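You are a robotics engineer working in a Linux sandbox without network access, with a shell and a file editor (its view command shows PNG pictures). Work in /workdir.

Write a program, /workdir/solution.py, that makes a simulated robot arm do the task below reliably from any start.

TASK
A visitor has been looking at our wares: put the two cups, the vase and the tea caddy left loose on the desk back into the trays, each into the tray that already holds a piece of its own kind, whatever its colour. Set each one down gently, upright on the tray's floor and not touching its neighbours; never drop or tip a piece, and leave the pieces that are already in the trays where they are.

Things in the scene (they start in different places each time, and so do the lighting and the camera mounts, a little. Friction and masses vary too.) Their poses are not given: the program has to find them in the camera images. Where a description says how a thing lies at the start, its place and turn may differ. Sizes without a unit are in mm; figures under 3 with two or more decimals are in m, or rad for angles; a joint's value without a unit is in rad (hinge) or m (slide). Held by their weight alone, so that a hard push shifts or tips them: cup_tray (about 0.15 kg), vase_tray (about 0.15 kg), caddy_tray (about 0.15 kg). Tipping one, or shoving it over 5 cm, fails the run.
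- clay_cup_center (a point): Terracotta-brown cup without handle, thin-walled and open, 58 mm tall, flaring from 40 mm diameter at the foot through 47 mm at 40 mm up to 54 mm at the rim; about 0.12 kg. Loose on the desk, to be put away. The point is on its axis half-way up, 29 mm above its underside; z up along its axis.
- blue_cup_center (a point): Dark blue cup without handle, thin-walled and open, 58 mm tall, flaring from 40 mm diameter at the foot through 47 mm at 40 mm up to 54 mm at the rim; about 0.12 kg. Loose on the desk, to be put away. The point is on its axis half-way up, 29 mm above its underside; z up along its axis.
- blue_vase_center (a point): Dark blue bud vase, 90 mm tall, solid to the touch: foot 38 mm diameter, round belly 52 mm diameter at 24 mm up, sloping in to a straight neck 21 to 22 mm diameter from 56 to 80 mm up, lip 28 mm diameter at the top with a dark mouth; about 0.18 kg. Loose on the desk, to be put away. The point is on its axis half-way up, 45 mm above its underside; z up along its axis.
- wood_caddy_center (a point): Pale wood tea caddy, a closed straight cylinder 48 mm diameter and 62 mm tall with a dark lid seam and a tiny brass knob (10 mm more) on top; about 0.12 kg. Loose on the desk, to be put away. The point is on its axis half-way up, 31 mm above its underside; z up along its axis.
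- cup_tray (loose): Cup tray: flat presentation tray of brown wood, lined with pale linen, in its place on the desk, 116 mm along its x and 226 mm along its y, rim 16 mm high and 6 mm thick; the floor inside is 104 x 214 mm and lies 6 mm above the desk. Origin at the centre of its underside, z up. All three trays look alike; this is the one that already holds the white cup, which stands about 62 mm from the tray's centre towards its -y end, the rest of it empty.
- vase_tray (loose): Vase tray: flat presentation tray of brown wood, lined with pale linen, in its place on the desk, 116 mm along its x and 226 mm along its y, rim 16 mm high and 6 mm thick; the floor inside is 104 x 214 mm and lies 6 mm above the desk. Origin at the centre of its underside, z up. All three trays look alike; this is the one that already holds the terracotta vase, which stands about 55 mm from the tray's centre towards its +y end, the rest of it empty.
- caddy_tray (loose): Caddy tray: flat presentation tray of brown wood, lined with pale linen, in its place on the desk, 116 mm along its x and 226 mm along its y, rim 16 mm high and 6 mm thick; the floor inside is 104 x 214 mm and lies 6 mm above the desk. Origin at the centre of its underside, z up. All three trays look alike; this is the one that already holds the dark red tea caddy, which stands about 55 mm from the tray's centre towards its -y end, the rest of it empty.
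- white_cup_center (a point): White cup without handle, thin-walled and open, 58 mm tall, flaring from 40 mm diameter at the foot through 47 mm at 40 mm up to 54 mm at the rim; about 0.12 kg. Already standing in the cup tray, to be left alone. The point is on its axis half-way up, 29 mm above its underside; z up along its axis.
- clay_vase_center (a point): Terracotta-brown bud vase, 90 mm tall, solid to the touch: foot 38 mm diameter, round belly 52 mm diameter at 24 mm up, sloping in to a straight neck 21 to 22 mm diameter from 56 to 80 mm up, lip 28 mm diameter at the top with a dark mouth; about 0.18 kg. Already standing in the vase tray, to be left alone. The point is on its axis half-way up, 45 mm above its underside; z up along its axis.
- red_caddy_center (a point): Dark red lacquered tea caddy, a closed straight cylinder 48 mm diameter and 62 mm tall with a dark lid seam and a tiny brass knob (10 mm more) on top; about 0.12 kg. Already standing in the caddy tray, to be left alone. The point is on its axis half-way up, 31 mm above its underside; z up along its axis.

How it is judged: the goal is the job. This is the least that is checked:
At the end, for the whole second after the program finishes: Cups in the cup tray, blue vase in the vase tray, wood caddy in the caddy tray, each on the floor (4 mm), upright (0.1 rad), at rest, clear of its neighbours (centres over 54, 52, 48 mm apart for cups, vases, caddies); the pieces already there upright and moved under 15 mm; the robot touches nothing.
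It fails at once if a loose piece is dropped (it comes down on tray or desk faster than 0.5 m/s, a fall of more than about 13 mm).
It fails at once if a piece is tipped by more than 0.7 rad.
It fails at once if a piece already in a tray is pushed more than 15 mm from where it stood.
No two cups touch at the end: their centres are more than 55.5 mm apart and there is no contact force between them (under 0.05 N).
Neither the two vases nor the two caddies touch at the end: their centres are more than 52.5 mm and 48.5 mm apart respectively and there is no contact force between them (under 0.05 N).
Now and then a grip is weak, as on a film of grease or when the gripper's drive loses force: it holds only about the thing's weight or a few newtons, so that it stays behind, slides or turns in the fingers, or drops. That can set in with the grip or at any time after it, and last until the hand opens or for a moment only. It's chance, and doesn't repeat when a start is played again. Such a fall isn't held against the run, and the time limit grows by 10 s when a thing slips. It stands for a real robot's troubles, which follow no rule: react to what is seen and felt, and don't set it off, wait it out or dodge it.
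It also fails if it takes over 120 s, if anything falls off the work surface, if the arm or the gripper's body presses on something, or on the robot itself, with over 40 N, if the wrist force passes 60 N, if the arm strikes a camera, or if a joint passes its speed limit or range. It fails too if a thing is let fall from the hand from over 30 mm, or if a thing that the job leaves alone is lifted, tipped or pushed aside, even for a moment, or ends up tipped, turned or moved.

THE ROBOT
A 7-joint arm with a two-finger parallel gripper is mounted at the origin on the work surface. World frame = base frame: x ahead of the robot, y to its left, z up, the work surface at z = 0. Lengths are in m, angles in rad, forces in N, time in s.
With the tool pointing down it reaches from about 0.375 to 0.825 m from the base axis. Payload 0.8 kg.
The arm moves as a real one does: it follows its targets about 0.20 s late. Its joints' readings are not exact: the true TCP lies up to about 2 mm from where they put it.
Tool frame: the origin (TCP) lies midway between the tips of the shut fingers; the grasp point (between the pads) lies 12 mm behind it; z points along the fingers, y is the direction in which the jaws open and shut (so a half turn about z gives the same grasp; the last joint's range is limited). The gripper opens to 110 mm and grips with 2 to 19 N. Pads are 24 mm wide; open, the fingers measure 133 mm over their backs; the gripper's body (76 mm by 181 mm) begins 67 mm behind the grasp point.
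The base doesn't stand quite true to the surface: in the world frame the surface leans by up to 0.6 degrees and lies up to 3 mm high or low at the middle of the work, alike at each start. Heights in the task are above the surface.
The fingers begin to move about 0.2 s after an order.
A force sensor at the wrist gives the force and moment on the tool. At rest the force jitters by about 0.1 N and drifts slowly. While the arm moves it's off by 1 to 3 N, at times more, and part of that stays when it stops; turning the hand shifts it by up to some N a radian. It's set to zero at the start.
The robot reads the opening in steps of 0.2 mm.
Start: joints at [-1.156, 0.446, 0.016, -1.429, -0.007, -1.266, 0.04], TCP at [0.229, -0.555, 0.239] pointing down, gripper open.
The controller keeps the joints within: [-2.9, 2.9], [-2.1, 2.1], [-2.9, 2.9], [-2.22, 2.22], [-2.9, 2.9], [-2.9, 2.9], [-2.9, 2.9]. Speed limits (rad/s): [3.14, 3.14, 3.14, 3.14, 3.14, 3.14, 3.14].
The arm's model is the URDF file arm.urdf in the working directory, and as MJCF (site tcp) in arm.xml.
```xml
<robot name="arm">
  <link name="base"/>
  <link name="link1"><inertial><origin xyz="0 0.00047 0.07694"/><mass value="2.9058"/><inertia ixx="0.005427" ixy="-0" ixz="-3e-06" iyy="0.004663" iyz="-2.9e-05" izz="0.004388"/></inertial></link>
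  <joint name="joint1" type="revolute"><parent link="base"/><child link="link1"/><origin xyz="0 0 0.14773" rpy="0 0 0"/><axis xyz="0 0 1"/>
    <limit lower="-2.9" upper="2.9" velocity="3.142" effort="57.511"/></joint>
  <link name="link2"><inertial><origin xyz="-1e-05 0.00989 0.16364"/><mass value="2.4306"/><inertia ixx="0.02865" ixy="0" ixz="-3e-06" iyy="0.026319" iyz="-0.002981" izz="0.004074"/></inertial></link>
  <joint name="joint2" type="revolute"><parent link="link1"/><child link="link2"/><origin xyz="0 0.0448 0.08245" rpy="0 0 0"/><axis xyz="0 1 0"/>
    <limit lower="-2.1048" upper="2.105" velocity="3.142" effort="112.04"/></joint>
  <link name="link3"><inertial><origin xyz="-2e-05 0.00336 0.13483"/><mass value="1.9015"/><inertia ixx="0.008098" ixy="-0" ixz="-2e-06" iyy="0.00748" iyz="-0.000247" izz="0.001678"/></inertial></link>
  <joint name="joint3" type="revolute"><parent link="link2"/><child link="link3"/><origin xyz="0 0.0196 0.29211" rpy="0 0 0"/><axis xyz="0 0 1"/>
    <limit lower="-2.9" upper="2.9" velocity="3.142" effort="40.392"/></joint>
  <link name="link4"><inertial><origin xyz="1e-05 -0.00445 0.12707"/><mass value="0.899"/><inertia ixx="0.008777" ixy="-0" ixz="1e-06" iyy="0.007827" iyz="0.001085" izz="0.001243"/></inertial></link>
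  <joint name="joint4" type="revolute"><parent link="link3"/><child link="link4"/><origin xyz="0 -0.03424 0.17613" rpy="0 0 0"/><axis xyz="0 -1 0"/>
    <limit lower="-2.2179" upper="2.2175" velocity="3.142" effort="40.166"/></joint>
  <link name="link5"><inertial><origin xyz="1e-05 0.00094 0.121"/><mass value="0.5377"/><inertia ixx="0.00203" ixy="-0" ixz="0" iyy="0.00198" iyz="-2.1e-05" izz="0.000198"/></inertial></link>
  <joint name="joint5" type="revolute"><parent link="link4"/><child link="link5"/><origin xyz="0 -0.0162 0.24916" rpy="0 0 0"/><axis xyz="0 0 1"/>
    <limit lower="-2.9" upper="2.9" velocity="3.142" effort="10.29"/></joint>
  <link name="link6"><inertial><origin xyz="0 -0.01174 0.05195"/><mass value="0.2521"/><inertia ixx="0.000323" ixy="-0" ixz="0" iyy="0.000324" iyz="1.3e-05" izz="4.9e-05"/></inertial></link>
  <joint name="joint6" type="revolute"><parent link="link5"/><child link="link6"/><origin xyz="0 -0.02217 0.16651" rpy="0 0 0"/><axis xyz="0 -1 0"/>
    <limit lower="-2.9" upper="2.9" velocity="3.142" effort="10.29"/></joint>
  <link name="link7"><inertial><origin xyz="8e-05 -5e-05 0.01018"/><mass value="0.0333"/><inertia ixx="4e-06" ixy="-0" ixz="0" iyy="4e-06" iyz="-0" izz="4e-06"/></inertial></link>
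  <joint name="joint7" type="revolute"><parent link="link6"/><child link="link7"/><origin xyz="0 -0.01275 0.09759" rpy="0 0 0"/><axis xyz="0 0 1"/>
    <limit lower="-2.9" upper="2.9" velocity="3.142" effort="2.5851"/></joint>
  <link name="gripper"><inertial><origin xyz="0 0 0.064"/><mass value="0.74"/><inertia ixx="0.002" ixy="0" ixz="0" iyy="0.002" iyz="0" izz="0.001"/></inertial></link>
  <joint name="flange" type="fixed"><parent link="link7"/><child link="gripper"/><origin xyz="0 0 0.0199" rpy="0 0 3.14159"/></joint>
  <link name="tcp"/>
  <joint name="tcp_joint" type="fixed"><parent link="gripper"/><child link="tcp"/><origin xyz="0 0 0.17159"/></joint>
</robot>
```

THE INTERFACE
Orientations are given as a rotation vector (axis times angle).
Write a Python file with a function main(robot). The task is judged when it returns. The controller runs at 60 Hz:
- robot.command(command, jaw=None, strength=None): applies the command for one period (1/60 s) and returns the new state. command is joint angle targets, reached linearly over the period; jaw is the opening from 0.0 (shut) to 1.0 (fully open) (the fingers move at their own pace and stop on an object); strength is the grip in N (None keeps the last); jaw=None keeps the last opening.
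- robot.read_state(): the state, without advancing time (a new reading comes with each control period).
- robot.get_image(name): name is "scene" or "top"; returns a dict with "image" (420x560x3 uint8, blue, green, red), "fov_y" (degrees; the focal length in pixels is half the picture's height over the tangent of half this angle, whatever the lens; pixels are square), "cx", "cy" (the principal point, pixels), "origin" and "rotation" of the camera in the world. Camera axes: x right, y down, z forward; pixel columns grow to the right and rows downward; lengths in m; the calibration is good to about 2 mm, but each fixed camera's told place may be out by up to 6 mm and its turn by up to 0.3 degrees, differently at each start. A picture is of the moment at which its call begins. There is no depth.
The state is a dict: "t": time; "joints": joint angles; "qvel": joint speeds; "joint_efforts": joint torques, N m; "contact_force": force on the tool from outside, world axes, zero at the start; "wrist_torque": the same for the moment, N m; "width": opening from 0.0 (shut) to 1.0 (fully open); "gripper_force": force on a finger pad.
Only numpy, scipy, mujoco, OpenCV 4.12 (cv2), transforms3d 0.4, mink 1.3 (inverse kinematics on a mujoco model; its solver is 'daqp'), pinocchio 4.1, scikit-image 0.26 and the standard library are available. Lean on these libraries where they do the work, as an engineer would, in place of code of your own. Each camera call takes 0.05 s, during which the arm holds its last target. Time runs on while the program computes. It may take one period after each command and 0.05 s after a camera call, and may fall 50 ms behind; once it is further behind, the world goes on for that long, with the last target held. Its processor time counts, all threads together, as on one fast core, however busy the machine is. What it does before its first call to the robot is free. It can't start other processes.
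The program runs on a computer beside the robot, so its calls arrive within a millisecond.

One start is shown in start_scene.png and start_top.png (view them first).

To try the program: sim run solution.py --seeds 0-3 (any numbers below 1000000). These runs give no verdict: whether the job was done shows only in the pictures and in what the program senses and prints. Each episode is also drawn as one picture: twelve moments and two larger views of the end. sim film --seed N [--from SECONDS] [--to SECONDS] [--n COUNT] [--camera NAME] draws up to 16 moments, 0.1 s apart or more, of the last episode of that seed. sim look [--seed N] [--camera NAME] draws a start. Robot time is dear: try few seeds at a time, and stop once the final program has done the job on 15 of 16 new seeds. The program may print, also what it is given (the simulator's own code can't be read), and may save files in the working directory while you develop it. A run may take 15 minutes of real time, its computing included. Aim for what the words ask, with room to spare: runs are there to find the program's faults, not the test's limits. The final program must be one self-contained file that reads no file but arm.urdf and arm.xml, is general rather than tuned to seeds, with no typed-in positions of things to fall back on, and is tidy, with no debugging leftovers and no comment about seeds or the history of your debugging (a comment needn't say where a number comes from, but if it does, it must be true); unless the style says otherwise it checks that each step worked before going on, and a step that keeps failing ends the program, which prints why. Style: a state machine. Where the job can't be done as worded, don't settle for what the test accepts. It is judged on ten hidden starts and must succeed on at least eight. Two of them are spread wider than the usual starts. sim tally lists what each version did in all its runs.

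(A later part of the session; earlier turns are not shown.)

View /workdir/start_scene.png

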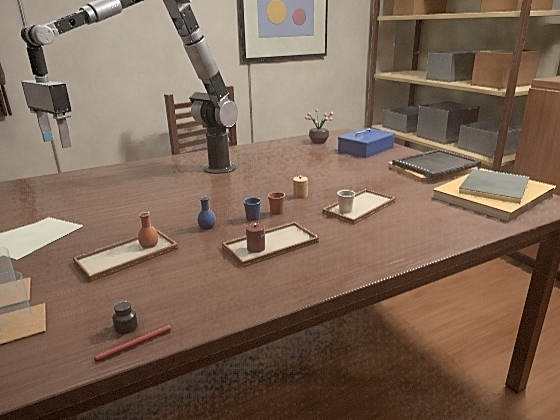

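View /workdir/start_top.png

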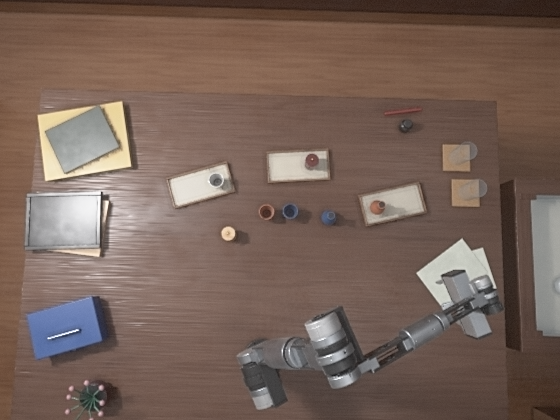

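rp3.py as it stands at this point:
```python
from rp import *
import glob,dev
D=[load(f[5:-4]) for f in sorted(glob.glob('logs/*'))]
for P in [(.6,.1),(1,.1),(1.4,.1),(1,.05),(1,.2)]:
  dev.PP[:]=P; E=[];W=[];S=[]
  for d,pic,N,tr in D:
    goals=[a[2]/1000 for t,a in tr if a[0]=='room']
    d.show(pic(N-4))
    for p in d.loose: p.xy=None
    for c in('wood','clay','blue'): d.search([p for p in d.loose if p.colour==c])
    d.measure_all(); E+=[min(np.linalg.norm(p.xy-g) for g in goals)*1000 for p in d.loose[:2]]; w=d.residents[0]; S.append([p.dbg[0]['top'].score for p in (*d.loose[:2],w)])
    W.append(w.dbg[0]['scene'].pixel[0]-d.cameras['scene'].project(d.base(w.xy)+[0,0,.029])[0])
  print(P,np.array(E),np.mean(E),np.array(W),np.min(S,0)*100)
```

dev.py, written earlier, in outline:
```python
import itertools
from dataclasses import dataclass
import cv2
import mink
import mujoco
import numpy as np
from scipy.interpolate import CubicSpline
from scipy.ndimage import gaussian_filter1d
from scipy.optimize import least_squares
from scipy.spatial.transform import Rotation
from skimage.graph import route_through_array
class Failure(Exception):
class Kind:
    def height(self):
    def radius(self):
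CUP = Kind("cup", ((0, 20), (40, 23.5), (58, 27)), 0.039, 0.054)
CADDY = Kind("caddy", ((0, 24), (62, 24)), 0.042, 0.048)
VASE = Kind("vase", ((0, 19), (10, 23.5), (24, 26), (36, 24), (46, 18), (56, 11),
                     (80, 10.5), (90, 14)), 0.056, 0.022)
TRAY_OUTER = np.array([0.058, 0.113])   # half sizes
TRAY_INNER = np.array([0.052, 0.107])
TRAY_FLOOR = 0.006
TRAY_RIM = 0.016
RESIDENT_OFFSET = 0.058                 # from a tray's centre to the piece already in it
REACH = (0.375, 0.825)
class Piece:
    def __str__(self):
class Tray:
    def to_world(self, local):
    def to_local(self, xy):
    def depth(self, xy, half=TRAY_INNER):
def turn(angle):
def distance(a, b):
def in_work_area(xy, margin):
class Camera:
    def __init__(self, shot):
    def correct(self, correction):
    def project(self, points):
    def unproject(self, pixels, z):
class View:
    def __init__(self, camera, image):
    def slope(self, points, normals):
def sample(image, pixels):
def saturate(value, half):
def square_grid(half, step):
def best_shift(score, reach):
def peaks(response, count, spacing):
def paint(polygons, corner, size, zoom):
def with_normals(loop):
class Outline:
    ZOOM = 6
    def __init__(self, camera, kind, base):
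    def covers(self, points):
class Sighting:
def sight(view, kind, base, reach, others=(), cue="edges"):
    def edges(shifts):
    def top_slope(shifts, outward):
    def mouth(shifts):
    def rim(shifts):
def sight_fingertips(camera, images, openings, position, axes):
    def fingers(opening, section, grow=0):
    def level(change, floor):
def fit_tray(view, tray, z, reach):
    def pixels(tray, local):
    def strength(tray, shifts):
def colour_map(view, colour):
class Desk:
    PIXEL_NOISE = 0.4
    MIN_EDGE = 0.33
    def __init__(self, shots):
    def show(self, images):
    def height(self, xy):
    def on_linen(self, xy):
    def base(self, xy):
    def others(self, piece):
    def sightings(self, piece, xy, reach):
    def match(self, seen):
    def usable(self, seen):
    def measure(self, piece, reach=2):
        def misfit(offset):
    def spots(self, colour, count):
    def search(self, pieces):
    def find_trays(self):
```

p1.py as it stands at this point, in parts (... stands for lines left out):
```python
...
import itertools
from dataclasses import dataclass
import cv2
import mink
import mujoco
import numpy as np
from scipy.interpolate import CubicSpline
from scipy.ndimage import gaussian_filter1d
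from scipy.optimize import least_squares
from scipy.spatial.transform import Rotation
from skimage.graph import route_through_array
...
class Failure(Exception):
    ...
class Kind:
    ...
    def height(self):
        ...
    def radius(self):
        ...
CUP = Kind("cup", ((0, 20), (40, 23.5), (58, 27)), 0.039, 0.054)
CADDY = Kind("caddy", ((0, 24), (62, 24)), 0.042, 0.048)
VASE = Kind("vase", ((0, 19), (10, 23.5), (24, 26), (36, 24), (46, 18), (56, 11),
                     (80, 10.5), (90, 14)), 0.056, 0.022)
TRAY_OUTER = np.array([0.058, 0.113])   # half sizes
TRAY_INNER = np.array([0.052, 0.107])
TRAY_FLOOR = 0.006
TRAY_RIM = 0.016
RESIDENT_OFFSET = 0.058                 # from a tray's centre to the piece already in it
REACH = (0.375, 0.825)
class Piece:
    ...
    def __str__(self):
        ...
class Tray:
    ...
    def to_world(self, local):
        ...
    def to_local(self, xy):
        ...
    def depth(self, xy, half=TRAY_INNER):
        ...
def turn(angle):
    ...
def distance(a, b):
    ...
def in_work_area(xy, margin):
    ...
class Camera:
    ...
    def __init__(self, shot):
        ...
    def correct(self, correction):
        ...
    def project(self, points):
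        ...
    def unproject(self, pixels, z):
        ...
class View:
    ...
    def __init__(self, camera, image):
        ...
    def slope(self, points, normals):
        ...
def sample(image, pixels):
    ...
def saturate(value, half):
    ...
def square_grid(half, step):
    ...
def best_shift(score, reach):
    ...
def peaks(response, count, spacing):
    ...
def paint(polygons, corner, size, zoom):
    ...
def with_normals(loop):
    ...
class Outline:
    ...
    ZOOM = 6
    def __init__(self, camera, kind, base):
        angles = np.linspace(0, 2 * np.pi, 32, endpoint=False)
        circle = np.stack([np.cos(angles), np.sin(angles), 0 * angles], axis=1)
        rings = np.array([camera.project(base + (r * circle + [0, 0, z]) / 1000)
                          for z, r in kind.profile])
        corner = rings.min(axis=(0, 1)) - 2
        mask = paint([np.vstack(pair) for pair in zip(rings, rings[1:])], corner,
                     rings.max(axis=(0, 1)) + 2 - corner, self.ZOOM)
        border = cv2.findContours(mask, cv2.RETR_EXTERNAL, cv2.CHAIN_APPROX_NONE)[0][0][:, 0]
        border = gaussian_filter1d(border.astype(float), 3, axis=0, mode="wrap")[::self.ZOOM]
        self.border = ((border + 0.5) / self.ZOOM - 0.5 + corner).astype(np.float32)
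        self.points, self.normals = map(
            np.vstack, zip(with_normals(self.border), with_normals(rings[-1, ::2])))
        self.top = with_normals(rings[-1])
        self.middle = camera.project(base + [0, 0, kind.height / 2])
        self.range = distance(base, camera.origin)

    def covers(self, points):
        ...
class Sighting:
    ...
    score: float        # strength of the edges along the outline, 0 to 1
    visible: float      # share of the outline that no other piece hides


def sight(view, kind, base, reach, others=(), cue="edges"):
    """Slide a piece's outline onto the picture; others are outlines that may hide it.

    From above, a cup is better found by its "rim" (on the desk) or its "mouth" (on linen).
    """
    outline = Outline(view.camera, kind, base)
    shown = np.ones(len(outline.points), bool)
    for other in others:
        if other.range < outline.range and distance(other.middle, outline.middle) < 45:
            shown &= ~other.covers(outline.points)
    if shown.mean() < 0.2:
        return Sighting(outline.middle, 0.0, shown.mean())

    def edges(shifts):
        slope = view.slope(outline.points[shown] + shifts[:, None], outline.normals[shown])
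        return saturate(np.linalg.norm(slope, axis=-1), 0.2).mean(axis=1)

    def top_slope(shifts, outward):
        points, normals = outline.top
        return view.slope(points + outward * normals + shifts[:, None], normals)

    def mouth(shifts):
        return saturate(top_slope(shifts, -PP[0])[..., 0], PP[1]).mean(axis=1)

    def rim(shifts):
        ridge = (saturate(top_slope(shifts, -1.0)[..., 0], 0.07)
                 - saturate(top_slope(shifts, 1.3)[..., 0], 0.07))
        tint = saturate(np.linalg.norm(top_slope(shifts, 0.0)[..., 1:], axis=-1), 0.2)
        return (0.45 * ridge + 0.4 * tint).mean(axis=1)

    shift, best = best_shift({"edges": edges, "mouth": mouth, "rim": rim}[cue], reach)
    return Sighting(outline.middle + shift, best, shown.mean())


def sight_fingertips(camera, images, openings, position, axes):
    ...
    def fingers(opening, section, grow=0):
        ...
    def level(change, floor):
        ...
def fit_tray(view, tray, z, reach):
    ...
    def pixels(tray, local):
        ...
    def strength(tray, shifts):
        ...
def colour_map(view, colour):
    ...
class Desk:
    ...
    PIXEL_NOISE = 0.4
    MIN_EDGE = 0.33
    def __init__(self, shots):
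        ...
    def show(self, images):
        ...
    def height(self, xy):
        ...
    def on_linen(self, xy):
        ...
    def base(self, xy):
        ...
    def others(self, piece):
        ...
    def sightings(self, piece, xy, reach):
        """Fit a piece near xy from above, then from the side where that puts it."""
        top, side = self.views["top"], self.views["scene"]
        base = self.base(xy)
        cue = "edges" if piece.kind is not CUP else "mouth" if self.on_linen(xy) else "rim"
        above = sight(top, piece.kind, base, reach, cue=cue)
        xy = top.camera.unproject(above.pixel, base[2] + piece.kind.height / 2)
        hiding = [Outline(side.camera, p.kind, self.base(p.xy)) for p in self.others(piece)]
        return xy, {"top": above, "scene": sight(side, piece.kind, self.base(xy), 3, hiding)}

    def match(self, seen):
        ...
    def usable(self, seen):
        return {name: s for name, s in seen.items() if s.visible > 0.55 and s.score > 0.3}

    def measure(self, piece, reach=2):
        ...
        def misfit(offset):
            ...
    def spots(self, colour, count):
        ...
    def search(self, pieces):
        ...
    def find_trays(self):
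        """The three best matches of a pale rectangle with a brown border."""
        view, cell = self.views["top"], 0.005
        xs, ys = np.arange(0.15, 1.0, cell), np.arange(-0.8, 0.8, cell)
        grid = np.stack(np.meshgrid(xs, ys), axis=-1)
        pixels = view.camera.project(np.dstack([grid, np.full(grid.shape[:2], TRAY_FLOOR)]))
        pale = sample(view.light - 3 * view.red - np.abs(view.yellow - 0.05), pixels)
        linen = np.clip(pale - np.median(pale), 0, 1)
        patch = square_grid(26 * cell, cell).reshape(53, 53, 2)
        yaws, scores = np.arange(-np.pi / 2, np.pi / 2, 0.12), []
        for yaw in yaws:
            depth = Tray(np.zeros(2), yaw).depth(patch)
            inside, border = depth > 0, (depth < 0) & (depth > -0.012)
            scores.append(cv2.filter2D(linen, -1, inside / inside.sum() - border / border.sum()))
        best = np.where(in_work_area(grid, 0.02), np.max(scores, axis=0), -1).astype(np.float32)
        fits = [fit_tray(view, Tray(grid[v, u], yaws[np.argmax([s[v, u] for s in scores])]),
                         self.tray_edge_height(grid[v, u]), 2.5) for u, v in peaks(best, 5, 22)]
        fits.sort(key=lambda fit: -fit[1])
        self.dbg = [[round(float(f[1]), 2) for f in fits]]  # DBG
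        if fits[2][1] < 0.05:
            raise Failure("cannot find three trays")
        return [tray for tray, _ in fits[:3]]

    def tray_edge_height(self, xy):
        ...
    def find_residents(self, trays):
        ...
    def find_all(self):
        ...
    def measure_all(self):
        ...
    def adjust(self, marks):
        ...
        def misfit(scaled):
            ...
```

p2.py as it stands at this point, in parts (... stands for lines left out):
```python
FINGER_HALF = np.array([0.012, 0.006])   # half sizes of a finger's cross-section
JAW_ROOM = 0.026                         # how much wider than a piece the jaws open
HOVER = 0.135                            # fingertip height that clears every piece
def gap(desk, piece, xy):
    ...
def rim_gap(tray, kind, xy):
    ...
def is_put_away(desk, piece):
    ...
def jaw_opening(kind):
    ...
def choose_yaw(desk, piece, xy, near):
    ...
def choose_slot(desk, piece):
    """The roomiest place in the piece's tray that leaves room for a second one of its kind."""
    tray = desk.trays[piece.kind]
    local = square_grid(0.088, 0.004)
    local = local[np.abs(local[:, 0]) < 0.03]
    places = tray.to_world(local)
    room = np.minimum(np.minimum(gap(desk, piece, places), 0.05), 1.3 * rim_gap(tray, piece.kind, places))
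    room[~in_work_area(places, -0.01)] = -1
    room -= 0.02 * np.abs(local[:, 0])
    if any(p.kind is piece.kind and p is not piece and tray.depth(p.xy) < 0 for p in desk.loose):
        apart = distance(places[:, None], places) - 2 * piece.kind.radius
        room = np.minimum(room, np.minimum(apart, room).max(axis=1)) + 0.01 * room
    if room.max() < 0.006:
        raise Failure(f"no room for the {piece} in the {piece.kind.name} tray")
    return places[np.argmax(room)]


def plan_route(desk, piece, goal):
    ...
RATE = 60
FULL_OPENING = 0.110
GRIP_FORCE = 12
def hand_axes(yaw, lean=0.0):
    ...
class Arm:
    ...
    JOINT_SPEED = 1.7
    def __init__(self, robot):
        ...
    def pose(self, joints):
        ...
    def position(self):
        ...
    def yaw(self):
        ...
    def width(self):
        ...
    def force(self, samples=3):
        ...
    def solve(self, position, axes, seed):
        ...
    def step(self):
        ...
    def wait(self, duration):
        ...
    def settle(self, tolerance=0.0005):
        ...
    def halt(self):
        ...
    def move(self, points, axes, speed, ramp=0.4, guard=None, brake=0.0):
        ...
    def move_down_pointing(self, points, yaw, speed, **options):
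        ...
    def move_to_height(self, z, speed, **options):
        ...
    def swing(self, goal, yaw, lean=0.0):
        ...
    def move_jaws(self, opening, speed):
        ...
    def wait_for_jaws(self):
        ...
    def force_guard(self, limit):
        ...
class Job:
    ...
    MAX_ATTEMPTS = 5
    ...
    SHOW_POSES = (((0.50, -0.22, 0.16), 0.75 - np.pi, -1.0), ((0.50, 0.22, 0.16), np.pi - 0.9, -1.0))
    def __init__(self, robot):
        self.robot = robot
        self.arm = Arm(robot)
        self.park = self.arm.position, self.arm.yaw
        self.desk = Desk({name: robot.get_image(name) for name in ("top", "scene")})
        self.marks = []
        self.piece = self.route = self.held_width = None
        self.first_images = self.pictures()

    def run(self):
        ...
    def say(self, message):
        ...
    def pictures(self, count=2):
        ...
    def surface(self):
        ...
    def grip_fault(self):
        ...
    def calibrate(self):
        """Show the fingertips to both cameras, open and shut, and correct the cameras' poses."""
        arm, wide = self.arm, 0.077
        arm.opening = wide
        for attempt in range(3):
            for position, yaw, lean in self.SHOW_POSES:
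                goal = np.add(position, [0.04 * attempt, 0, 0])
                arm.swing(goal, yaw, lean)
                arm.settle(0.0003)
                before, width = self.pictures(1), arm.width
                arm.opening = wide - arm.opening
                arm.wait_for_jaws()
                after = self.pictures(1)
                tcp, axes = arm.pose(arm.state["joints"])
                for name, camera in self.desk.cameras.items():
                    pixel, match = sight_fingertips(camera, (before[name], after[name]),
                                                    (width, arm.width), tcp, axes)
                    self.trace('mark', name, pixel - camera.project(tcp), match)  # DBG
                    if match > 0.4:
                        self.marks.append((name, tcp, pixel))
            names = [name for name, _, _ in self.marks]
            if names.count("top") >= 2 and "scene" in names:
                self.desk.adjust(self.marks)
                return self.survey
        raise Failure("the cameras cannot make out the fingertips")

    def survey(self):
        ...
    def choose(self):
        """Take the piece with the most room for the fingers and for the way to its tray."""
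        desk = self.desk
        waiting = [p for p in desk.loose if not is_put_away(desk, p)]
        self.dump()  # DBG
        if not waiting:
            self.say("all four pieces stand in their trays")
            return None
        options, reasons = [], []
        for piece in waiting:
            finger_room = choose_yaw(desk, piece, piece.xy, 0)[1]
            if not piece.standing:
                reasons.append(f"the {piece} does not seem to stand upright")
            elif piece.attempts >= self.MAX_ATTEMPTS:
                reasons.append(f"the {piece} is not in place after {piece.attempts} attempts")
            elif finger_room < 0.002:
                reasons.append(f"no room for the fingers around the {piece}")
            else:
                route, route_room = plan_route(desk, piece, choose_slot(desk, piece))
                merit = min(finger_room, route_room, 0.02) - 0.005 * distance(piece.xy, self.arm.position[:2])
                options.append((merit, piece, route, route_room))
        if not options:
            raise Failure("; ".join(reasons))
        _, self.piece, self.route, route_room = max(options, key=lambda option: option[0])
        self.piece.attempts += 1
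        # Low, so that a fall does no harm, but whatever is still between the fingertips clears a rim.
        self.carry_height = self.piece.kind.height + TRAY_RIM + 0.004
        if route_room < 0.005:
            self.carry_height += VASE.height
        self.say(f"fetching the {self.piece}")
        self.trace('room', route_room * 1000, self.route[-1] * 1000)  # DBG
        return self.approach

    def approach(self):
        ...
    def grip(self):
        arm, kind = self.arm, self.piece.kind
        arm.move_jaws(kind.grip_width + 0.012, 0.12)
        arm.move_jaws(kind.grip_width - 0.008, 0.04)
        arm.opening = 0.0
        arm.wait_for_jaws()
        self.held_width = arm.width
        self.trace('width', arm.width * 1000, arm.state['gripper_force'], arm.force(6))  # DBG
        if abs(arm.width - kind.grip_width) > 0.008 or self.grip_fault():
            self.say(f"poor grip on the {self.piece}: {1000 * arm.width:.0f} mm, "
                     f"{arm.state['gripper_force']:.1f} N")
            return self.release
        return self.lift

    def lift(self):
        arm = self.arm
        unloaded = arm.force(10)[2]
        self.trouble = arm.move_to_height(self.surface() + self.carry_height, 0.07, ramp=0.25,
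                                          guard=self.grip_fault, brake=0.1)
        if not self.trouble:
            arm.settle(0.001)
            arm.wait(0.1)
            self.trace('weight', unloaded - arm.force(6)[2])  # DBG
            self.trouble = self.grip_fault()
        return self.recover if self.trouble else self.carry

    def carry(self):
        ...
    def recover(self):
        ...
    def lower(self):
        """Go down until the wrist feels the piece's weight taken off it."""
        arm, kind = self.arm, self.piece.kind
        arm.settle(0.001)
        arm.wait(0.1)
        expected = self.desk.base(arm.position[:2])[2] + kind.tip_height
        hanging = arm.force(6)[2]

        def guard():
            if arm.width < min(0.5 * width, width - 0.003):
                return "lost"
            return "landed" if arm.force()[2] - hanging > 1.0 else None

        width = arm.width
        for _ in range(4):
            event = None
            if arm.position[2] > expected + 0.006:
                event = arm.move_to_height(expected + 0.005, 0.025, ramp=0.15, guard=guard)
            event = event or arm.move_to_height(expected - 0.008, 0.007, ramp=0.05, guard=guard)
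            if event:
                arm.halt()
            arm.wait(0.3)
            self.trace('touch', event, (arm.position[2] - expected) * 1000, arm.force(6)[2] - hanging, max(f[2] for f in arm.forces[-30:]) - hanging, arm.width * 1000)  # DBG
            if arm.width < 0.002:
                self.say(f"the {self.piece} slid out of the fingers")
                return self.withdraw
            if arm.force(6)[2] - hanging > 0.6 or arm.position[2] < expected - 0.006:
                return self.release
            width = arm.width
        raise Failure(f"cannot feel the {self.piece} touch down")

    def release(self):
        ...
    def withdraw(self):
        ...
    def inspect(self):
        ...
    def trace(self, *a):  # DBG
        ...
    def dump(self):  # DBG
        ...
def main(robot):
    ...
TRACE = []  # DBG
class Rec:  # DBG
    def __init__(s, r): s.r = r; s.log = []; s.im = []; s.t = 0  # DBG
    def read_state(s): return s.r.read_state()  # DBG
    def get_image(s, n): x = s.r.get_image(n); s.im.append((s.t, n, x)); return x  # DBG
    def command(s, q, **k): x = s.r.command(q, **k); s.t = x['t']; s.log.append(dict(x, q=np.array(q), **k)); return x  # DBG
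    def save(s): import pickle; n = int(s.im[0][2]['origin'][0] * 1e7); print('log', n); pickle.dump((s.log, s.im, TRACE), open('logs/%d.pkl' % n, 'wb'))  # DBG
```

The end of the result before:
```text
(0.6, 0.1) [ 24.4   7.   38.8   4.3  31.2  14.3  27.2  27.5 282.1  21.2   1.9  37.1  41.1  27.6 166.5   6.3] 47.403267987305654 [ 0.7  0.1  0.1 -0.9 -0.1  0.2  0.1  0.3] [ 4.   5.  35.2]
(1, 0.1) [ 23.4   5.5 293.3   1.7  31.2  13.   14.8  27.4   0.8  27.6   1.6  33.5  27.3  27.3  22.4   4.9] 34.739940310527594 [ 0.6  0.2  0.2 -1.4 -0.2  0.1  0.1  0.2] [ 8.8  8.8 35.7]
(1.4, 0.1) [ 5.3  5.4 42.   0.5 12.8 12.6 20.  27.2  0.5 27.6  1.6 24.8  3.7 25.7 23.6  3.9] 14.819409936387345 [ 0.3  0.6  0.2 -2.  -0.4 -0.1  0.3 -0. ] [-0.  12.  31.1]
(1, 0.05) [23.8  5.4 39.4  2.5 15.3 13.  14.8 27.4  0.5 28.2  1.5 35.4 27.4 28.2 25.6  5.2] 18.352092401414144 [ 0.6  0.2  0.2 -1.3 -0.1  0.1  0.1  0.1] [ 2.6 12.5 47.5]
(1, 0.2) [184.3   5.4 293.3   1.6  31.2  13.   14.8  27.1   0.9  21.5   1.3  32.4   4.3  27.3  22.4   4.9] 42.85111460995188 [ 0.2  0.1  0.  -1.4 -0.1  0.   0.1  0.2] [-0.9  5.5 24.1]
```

```bash
cd /workdir; python - <<'E'
s=open('p1.py').read()
s=s.replace("with_normals(rings[-1])","with_normals(rings[-1, ::-1])").replace("top_slope(shifts, -1.0)","top_slope(shifts, -1.3)").replace("top_slope(shifts, 1.3)","top_slope(shifts, 1.0)")
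open('p1.py','w').write(s)
E
cat p1.py p2.py > dev.py; OMP_NUM_THREADS=1 python rp3.py
```

```text
(0.6, 0.1) [3.7 3.7 0.6 1.2 1.8 2.1 1.5 3.3 1.7 2.3 6.2 3.5 1.1 1.4 3.5 3.9] 2.591095934176951 [-0.1  0.1  0.2 -0.  -0.   0.  -0.2 -0.1] [53.2 57.6 14.8]
(1, 0.1) [3.2 3.9 0.6 0.5 1.7 1.9 0.9 2.4 1.7 2.3 0.9 3.5 1.1 0.6 3.  4.1] 2.021683084001186 [-0.2  0.1  0.1 -0.1 -0.2  0.2 -0.2  0.1] [58.6 64.4 20.7]
(1.4, 0.1) [2.7 4.1 0.6 0.4 1.6 1.7 0.5 2.2 2.1 2.4 0.9 3.3 0.9 0.6 3.2 3.8] 1.9356457124359643 [ 0.1  0.2  0.1 -0.4 -0.1  0.2 -0.1  0.3] [63.5 65.4 26.9]
(1, 0.05) [3.4 3.9 0.4 0.3 1.7 1.9 0.9 2.7 1.7 2.3 0.9 3.5 1.1 0.6 3.4 3.7] 2.02925535266129 [ 1.3  0.1  0.2 -0.4 -0.2  0.2 -0.   0.1] [73.  77.5 29. ]
(1, 0.2) [2.9 3.6 0.6 0.8 1.7 2.  0.8 2.2 1.7 2.4 0.9 3.6 1.1 0.4 3.  4.4] 2.0013594582663643 [ 0.2  0.2  0.2 -0.1 -0.3  0.  -0.  -0.1] [42.6 48.8 13.6]
```

```bash
cd /workdir; python - <<'E'
s=open('p1.py').read()
s=s.replace("\nPP=[1,.1]","").replace("-PP[0]","-1.3").replace("PP[1]","0.1").replace("s.score > 0.3","s.score > 0.25")
s=s.replace('''        cue = "edges" if piece.kind is not CUP else "mouth" if self.on_linen(xy) else "rim"
''','''        cue = "edges"
        if piece.kind is CUP:
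            cue = "mouth" if piece.colour != "white" and self.on_linen(xy) else "rim"
''')
s=s.replace('''From above, a cup is better found by its "rim" (on the desk) or its "mouth" (on linen).''','''From above, a cup is better found by its bright "rim" or, where that blends into the
    linen, by its dark "mouth".''')
open('p1.py','w').write(s)
s=open('p2.py').read()
s=s.replace('''    """The roomiest place in the piece's tray that leaves room for a second one of its kind."""''','''    """The roomiest place in the piece's tray, leaving room for one still to come; None if it is full."""''')
s=s.replace('''    if room.max() < 0.006:
        raise Failure(f"no room for the {piece} in the {piece.kind.name} tray")
    return places[np.argmax(room)]''','''    return places[np.argmax(room)] if room.max() > 0.007 else None''')
i=s.index("        waiting = [p for"); j=s.index("        self.say(f\"fetching")
s=s[:i]+'''        slots = {p: choose_slot(desk, p) for p in desk.loose if not is_put_away(desk, p)}
        self.dump()  # DBG
        if not slots:
            self.say("all four pieces stand in their trays")
            return None
        # A piece that slipped into its tray may take up the room of its twin: move it over.
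        crowded = [p.kind for p, slot in slots.items() if slot is None]
        slots.update({p: choose_slot(desk, p) for p in desk.loose if p.kind in crowded})
        options, reasons = [], []
        for piece, slot in slots.items():
            finger_room = choose_yaw(desk, piece, piece.xy, 0)[1]
            if not piece.standing:
                reasons.append(f"the {piece} does not seem to stand upright")
            elif piece.attempts >= self.MAX_ATTEMPTS:
                reasons.append(f"the {piece} is not in place after {piece.attempts} attempts")
            elif finger_room < 0.002:
                reasons.append(f"no room for the fingers around the {piece}")
            elif slot is None:
                reasons.append(f"no room for the {piece} in its tray")
            else:
                route, route_room = plan_route(desk, piece, slot)
                merit = min(finger_room, route_room, 0.02) - 0.005 * distance(piece.xy, self.arm.position[:2])
                options.append((merit, piece, route, route_room))
        if not options:
            raise Failure("; ".join(reasons))
        _, self.piece, self.route, route_room = max(options, key=lambda option: option[0])
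        self.piece.attempts += 1
        # Low, so that a fall is short, yet whatever is still between the fingertips clears a rim.
        self.carry_height = self.piece.kind.height + TRAY_RIM + 0.004
        if route_room < min(0.005, gap(desk, self.piece, self.piece.xy) - 0.001):
            self.carry_height += VASE.height    # hemmed in: go over the others
'''+s[j:]
s=s.replace('''        unloaded = arm.force(10)[2]
''','').replace('''            arm.wait(0.1)
            self.trace('weight', unloaded - arm.force(6)[2])  # DBG
''','''            arm.wait(0.1)
''')
s=s.replace("if arm.width < min(0.5 * width, width - 0.003):","if arm.width < width - 0.003:")
s=s.replace('''        arm.wait_for_jaws()
        if arm.width < arm.opening - 0.005:
            raise Failure(f"the fingers do not let go of the {self.piece}")
        return self.withdraw''','''        for _ in range(8):
            arm.wait_for_jaws()
            if arm.width > arm.opening - 0.005:
                return self.withdraw
        raise Failure(f"the fingers do not let go of the {self.piece}")''')
s=s.replace("self.piece = self.route = self.held_width = None","self.piece = self.route = self.carry_height = self.held_width = self.trouble = None")
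open('p2.py','w').write(s)
E
cat p1.py p2.py > dev.py; mkdir -p looks; for s in $(seq 100 139); do f=$(sim look --seed $s --camera top | sed 's/picture: //'); cp $f looks/$s.png; done; python -c "
import cv2; print(cv2.imread('looks/100.png').shape)"
```

```text
(420, 560, 3)
```

```bash
cd /workdir; cat > lk.py <<'E'
from dev import *
import pickle,glob
o=pickle.load(open(sorted(glob.glob('cal/*'))[3],'rb'))[0]; T=[]
for f in sorted(glob.glob('looks/*')):
    im=cv2.imread(f); d=Desk({n:o[n] for n in('top','scene')}); d.show({'top':im}); c=d.cameras['top']; tr=d.find_trays(); v=cv2.resize(im,None,fx=1,fy=1); s=''
    for t in tr: cv2.polylines(v,[c.project(np.c_[t.to_world(np.array([[1,1],[1,-1],[-1,-1],[-1,1]])*TRAY_OUTER*1.1),np.zeros(4)]).round().astype('i4')],True,(0,255,0))
    for col,n,k in(('wood',1,(0,255,255)),('clay',3,(0,0,255)),('blue',2,(255,255,0))):
        sp=d.spots(col,n+1); s+=' %s %s'%(col,' '.join('%.2f'%x[1] for x in sp))
        for xy,_ in sp[:n]: cv2.circle(v,tuple(c.project([*xy,.045]).round().astype(int)),11,k)
    print(f[6:9],d.dbg[0][2:4],s); T.append(v[110:290,100:470])
cv2.imwrite('z.png',np.vstack([np.hstack(T[i:i+5]) for i in range(0,40,5)]))
E
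OMP_NUM_THREADS=1 python lk.py
```

View /workdir/z.png

```text
100 [0.13, 0.0]  wood 0.34 0.08 clay 0.32 0.22 0.12 0.09 blue 0.32 0.26 0.06
101 [0.11, 0.0]  wood 0.31 0.06 clay 0.30 0.30 0.10 0.10 blue 0.37 0.35 0.06
102 [0.1, 0.0]  wood 0.31 0.07 clay 0.28 0.21 0.11 0.10 blue 0.30 0.28 0.06
103 [0.15, 0.0]  wood 0.36 0.06 clay 0.34 0.27 0.21 0.12 blue 0.37 0.36 0.07
104 [0.12, 0.0]  wood 0.33 0.07 clay 0.32 0.26 0.17 0.09 blue 0.37 0.34 0.08
105 [0.14, 0.0]  wood 0.28 0.06 clay 0.37 0.28 0.14 0.12 blue 0.37 0.34 0.05
106 [0.14, 0.0]  wood 0.28 0.07 clay 0.29 0.27 0.12 0.11 blue 0.37 0.36 0.09
107 [0.17, 0.0]  wood 0.31 0.08 clay 0.31 0.29 0.16 0.14 blue 0.37 0.36 0.05
108 [0.14, 0.0]  wood 0.35 0.09 clay 0.34 0.29 0.13 0.13 blue 0.37 0.34 0.08
109 [0.12, 0.0]  wood 0.30 0.06 clay 0.36 0.25 0.14 0.09 blue 0.37 0.36 0.05
110 [0.12, 0.0]  wood 0.25 0.05 clay 0.37 0.29 0.13 0.09 blue 0.37 0.36 0.08
111 [0.11, 0.0]  wood 0.31 0.07 clay 0.32 0.26 0.15 0.12 blue 0.37 0.35 0.07
112 [0.14, 0.0]  wood 0.25 0.05 clay 0.29 0.29 0.15 0.14 blue 0.37 0.35 0.05
113 [0.13, 0.01]  wood 0.34 0.07 clay 0.31 0.23 0.12 0.10 blue 0.36 0.34 0.08
114 [0.13, 0.0]  wood 0.35 0.09 clay 0.32 0.24 0.15 0.11 blue 0.37 0.35 0.07
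115 [0.14, 0.0]  wood 0.31 0.11 clay 0.30 0.29 0.15 0.13 blue 0.37 0.34 0.06
116 [0.11, 0.0]  wood 0.27 0.06 clay 0.25 0.22 0.10 0.08 blue 0.34 0.34 0.06
117 [0.12, 0.0]  wood 0.29 0.06 clay 0.33 0.31 0.13 0.11 blue 0.37 0.34 0.06
118 [0.12, 0.0]  wood 0.33 0.08 clay 0.28 0.26 0.13 0.12 blue 0.37 0.34 0.05
119 [0.16, 0.0]  wood 0.30 0.07 clay 0.30 0.24 0.12 0.11 blue 0.37 0.36 0.07
120 [0.14, 0.0]  wood 0.32 0.07 clay 0.32 0.29 0.09 0.09 blue 0.37 0.33 0.05
121 [0.14, 0.0]  wood 0.26 0.07 clay 0.26 0.25 0.11 0.09 blue 0.32 0.30 0.04
122 [0.11, 0.0]  wood 0.20 0.04 clay 0.23 0.21 0.10 0.08 blue 0.26 0.25 0.07
123 [0.13, 0.0]  wood 0.29 0.08 clay 0.35 0.34 0.12 0.09 blue 0.37 0.33 0.07
124 [0.13, 0.0]  wood 0.34 0.09 clay 0.32 0.27 0.10 0.10 blue 0.37 0.33 0.08
125 [0.12, 0.0]  wood 0.30 0.07 clay 0.27 0.22 0.13 0.07 blue 0.34 0.26 0.05
126 [0.15, 0.0]  wood 0.26 0.09 clay 0.37 0.32 0.13 0.10 blue 0.37 0.33 0.07
127 [0.14, 0.0]  wood 0.29 0.06 clay 0.25 0.22 0.13 0.12 blue 0.33 0.31 0.04
128 [0.13, 0.01]  wood 0.30 0.06 clay 0.36 0.28 0.15 0.08 blue 0.37 0.36 0.07
129 [0.13, 0.0]  wood 0.30 0.07 clay 0.33 0.25 0.13 0.11 blue 0.37 0.36 0.09
130 [0.13, 0.0]  wood 0.25 0.04 clay 0.37 0.23 0.10 0.09 blue 0.37 0.35 0.05
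131 [0.13, 0.0]  wood 0.29 0.06 clay 0.35 0.25 0.18 0.11 blue 0.37 0.36 0.07
132 [0.13, 0.0]  wood 0.37 0.10 clay 0.25 0.25 0.13 0.13 blue 0.37 0.33 0.04
133 [0.06, 0.0]  wood 0.35 0.07 clay 0.23 0.21 0.14 0.07 blue 0.32 0.29 0.05
134 [0.13, 0.0]  wood 0.31 0.06 clay 0.28 0.17 0.10 0.09 blue 0.37 0.35 0.05
135 [0.1, 0.01]  wood 0.27 0.05 clay 0.33 0.26 0.13 0.09 blue 0.36 0.35 0.06
136 [0.13, 0.0]  wood 0.35 0.08 clay 0.24 0.21 0.10 0.08 blue 0.27 0.26 0.05
137 [0.14, 0.0]  wood 0.28 0.08 clay 0.36 0.29 0.15 0.12 blue 0.37 0.33 0.06
138 [0.1, 0.01]  wood 0.30 0.08 clay 0.28 0.25 0.09 0.08 blue 0.26 0.20 0.06
139 [0.13, 0.0]  wood 0.31 0.07 clay 0.29 0.26 0.13 0.10 blue 0.33 0.32 0.06
```

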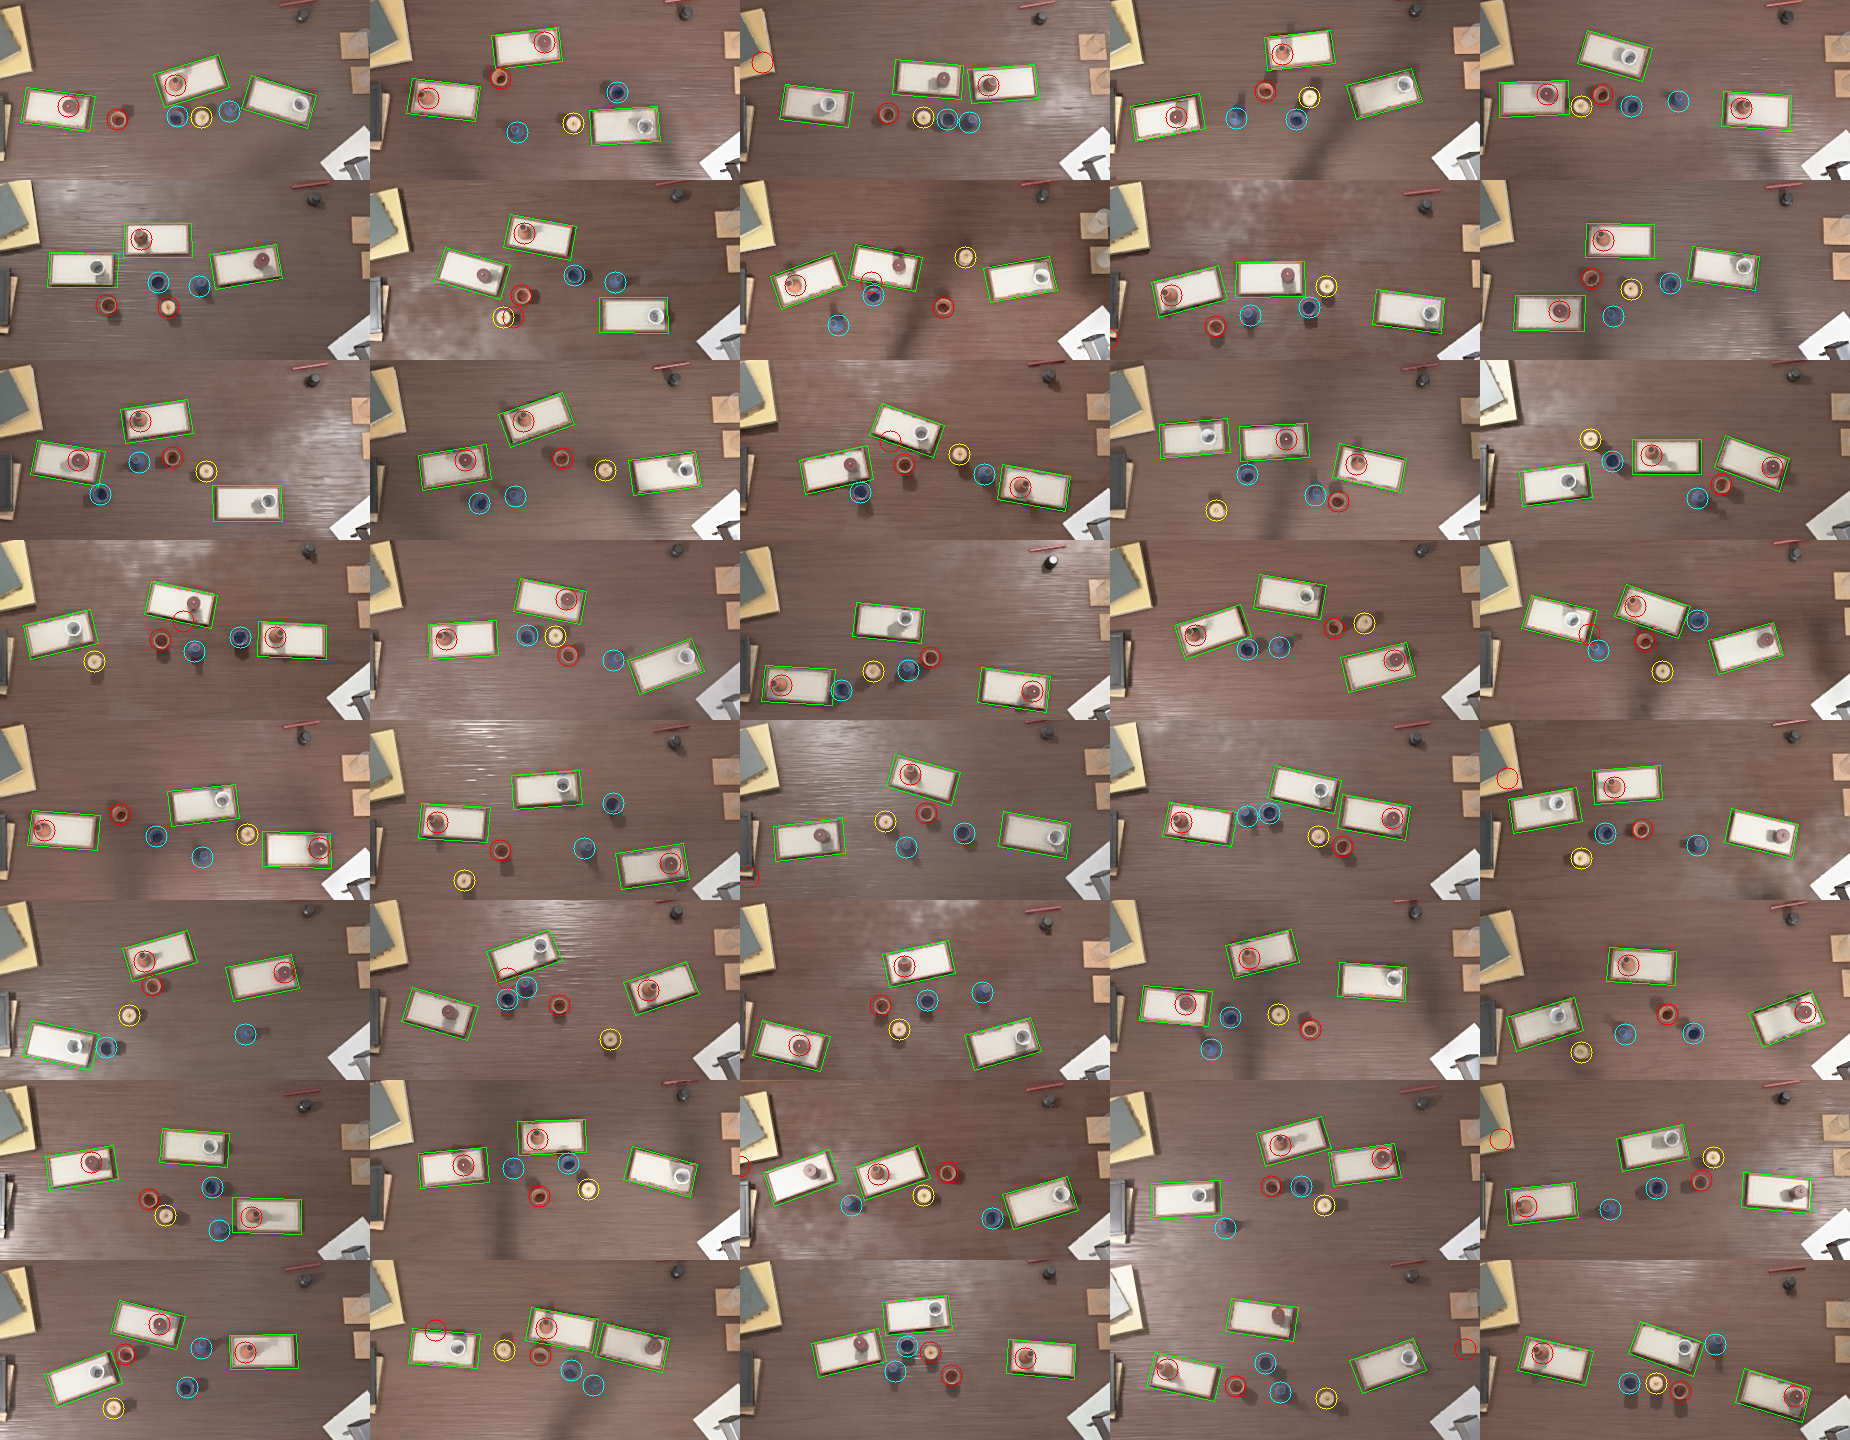

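```bash
cd /workdir; sed -i 's/if fits\[2\]\[1\] < 0.05/if fits[2][1] < 0.02/' p1.py; cat p1.py p2.py > dev.py; cat > inj_tail.py <<'E'

class Inj(Rec):
    job=None; t0=None; done=-1
    def command(s,q,jaw,strength):
        st=[(t,a[0]) for t,a in TRACE if len(a)==1]; n=sum(x=='approach' for _,x in st)-1; name=st[-1][1]; el=s.t-st[-1][0]
        mode=PLAN[n] if 0<=n<len(PLAN) else None; j=s.job
        if name=='release' or name=='withdraw': s.t0=None
        elif s.done<n and mode:
            when,what=mode
            hit=(name=='lift' and when=='lift' and el>.05) or (name=='carry' and when=='carry' and el>1.0) or (name=='lower' and when=='lower' and el>.7)
            if when=='rim' and name=='carry': hit=abs(j.desk.trays[j.piece.kind].depth(j.arm.pose(s.log[-1]['joints'])[0][:2])+.03)<.006
            if hit: s.t0=s.t; s.done=n; print('INJECT',mode,round(s.t,1))
        if s.t0 is not None and mode[1]=='drop' and s.t-s.t0<.3: jaw=(j.held_width+.012)/.11
        x=Rec.command(s,q,jaw=jaw,strength=strength)
        if s.t0 is not None and mode[1]=='weak': x=dict(x,gripper_force=1.)
        return x
def main(robot):
    robot=Inj(robot)
    try: robot.job=Job(robot); robot.job.run()
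    except Failure as f: print('Stopped',f)
    finally: robot.save()
E
(cat dev.py inj_tail.py; echo "PLAN=[('lift','weak'),('rim','weak'),None,('carry','drop'),None,('lower','drop')]") > inj1.py; sim run inj1.py --seeds 126 > r2.txt;  grep -v -e mark -e room r2.txt | cut -c1-260
```

```text
seed 126: stopped at 120.01 s: out of time (120.01 s, 2.03 s of it while the program computed)
  peaks (forces smoothed over 0.04 s; joint_speed as a share of its limit): {'wrist_N': 6.8, 'joint_speed': 0.54}
  printed:
       7.3 survey [[0.16, 0.15, 0.14, 0.0, 0.0], [1.93, 2.11], ('wood', [0.26, 0.09, 0.07], [0.64, 0.45, 0.32]), ('clay', [0.37, 0.13, 0.11, 0.1, 0.09], [0.77, 0.34, 0.32, 0.24, 0.35]), ('blue', [0.37, 0.33, 0.05, 0.04, 0.04], [0.78, 0.44, 0.18, 0.29, 0.24, 0.
          clay cup 491,-61 0.76/0.49 | blue cup 515,119 0.76/0.60 | blue vase 567,59 0.52/0.54 | wood cadd 372,-236 0.54/0.43 | white cup 710,3 0.62/0.42 | clay vase 548,-383 0.51/0.49 | red caddy 473,326 0.52/0.49
          gaps [ 88.6 144.9  26.9  62.5  26.9 344.6 160.9 476.2]
      7.3 s  fetching the blue cup
       12.7 width 53.07 12.0 [0.  0.1 0.3]
    INJECT ('lift', 'weak') 12.7
     12.9 s  the blue cup is held too weakly
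       14.8 touch landed -0.01 8.2 8.38 53.07
       18.3 miss [-152.    57.4] ('blue', [0.37, 0.06, 0.04, 0.04], [0.86, 0.23, 0.31, 0.27])
          clay cup 491,-61 0.74/0.49 | blue cup 516,121 0.74/0.61 | blue vase 567,58 0.52/0.54 | wood cadd 372,-236 0.55/0.43 | white cup 710,3 0.62/0.43 | clay vase 548,-383 0.52/0.49 | red caddy 474,326 0.53/0.49
          gaps [ 88.3 144.6  27.8  60.5  27.8 343.9 161.2 475.9]
     18.3 s  fetching the wood caddy
       22.6 width 47.89 12.0 [-0.2  0.1  0.5]
    INJECT ('rim', 'weak') 27.9
     28.2 s  the wood caddy is held too weakly
       30.7 touch landed 10.47 7.83 8.77 47.89
       34.4 miss [-35.9  -3. ] ('wood', [0.22, 0.08, 0.08], [0.55, 0.45, 0.34])
          clay cup 491,-61 0.74/0.49 | blue cup 516,120 0.74/0.61 | blue vase 567,58 0.52/0.55 | wood cadd 451,415 0.34/0.46 | white cup 710,3 0.61/0.43 | clay vase 548,-383 0.52/0.49 | red caddy 474,327 0.52/0.51
          gaps [ 88.5 144.7  26.9  61.1  26.9 344.   43.4  -6.1]
     34.4 s  fetching the clay cup
       39.2 width 53.28 12.0 [-0.2 -0.2  0.3]
       46.4 touch landed 0.1 3.15 3.25 53.28
       49.9 miss [1. 1.] ('clay', [0.42, 0.1, 0.1, 0.1], [0.79, 0.24, 0.36, 0.22])
          clay cup 648,125 0.77/0.52 | blue cup 516,120 0.74/0.61 | blue vase 567,59 0.52/0.54 | wood cadd 451,415 0.34/0.46 | white cup 710,4 0.62/0.42 | clay vase 548,-383 0.52/0.49 | red caddy 474,326 0.52/0.50
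          gaps [ 51.6  15.   27.1  62.6  27.1 344.3  44.   -5.9]
     49.9 s  fetching the blue vase
       54.9 width 21.35 11.59 [0.1 0.2 0.2]
    INJECT ('carry', 'drop') 57.2
     57.7 s  the blue vase is held too weakly
       60.0 miss [-34.2 298.2] ('blue', [0.34, 0.24, 0.06, 0.04], [0.57, 0.46, 0.24, 0.35])
          clay cup 647,125 0.77/0.52 | blue cup 516,121 0.73/0.61 | blue vase 535,-171 0.52/0.32 | wood cadd 451,415 0.34/0.45 | white cup 711,3 0.62/0.42 | clay vase 548,-383 0.52/0.49 | red caddy 474,326 0.52/0.50
          gaps [ 77.6  14.9  77.6  62.1 160.2 120.7  43.7  -5.6]
     60.0 s  fetching the blue vase
       65.1 width 0.41 0.0 [-0.  -0.   0.3]
     65.1 s  poor grip on the blue vase: 0 mm, 0.0 N
       68.3 miss [-35.7 305.8] ('blue', [0.34, 0.24, 0.07, 0.04], [0.57, 0.46, 0.24, 0.3])
          clay cup 648,125 0.77/0.52 | blue cup 516,121 0.73/0.61 | blue vase 534,-172 0.52/0.32 | wood cadd 451,415 0.34/0.46 | white cup 711,4 0.61/0.42 | clay vase 548,-383 0.52/0.49 | red caddy 474,327 0.52/0.51
          gaps [ 77.7  15.   77.7  62.3 160.  120.6  43.6  -5.5]
     68.3 s  fetching the blue vase
       73.3 width 0.41 0.0 [ 0.  -0.1  0.5]
     73.3 s  poor grip on the blue vase: 0 mm, 0.0 N
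       76.4 miss [-35.3 305.9] ('blue', [0.34, 0.24, 0.07, 0.04], [0.57, 0.46, 0.24, 0.35])
          clay cup 648,125 0.77/0.52 | blue cup 516,121 0.73/0.61 | blue vase 535,-171 0.52/0.32 | wood cadd 451,415 0.34/0.47 | white cup 711,3 0.62/0.42 | clay vase 548,-383 0.52/0.49 | red caddy 474,327 0.52/0.51
          gaps [ 77.5  14.9  77.5  62.1 160.3 120.6  43.5  -5.6]
     76.4 s  fetching the blue vase
       81.5 width 0.41 0.0 [-0.1  0.   0.4]
     81.5 s  poor grip on the blue vase: 0 mm, 0.0 N
       84.7 miss [-35.4 305.8] ('blue', [0.34, 0.24, 0.07, 0.04], [0.57, 0.46, 0.24, 0.35])
          clay cup 648,125 0.77/0.52 | blue cup 516,121 0.73/0.61 | blue vase 535,-172 0.52/0.32 | wood cadd 451,415 0.34/0.47 | white cup 711,4 0.61/0.42 | clay vase 548,-383 0.52/0.49 | red caddy 474,327 0.52/0.51
          gaps [ 77.7  15.   77.7  62.2 160.  120.5  43.6  -5.5]
     84.7 s  fetching the blue vase
       89.8 width 0.41 0.0 [-0.2 -0.2  0.2]
     89.8 s  poor grip on the blue vase: 0 mm, 0.0 N
       92.9 miss [-35.2 305.8] ('blue', [0.34, 0.24, 0.07, 0.04], [0.57, 0.46, 0.24, 0.35])
          clay cup 647,125 0.77/0.52 | blue cup 516,121 0.73/0.61 | blue vase 535,-172 0.52/0.32 | wood cadd 451,415 0.34/0.47 | white cup 711,3 0.61/0.42 | clay vase 548,-383 0.52/0.49 | red caddy 474,327 0.52/0.51
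          gaps [ 77.7  14.9  77.7  62.2 160.2 120.5  43.4  -5.6]
     92.9 s  fetching the wood caddy
     96.9 s  bumped into something on the way down to the wood caddy
       99.8 miss [-38.6   4.3] ('wood', [0.2, 0.09, 0.08], [0.53, 0.45, 0.34])
          clay cup 647,125 0.77/0.52 | blue cup 516,121 0.73/0.61 | blue vase 535,-172 0.52/0.32 | wood cadd 448,423 0.33/0.44 | white cup 711,4 0.62/0.42 | clay vase 548,-383 0.52/0.49 | red caddy 473,326 0.53/0.50
          gaps [ 77.4  14.9  77.4  62.  160.1 120.5  51.8 -10.3]
     99.8 s  fetching the wood caddy
    103.7 s  bumped into something on the way down to the wood caddy
       106.6 miss [-20.4  20.7] ('wood', [0.22, 0.08, 0.08], [0.51, 0.45, 0.34])
          clay cup 648,125 0.77/0.52 | blue cup 516,121 0.73/0.61 | blue vase 535,-172 0.52/0.32 | wood cadd 466,439 0.37/0.33 | white cup 711,3 0.62/0.42 | clay vase 548,-383 0.52/0.49 | red caddy 473,327 0.52/0.50
          gaps [ 77.7  15.   77.7  62.1 160.  120.5  63.8   4.8]
    106.6 s  fetching the blue cup
       111.6 width 53.07 12.0 [-0.4 -0.2  0.2]
       118.5 touch landed -0.17 2.48 2.56 53.07
    log 2922541
seed 126 drawn, picture: /workdir/pics/film_31_126.png
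1 run
```

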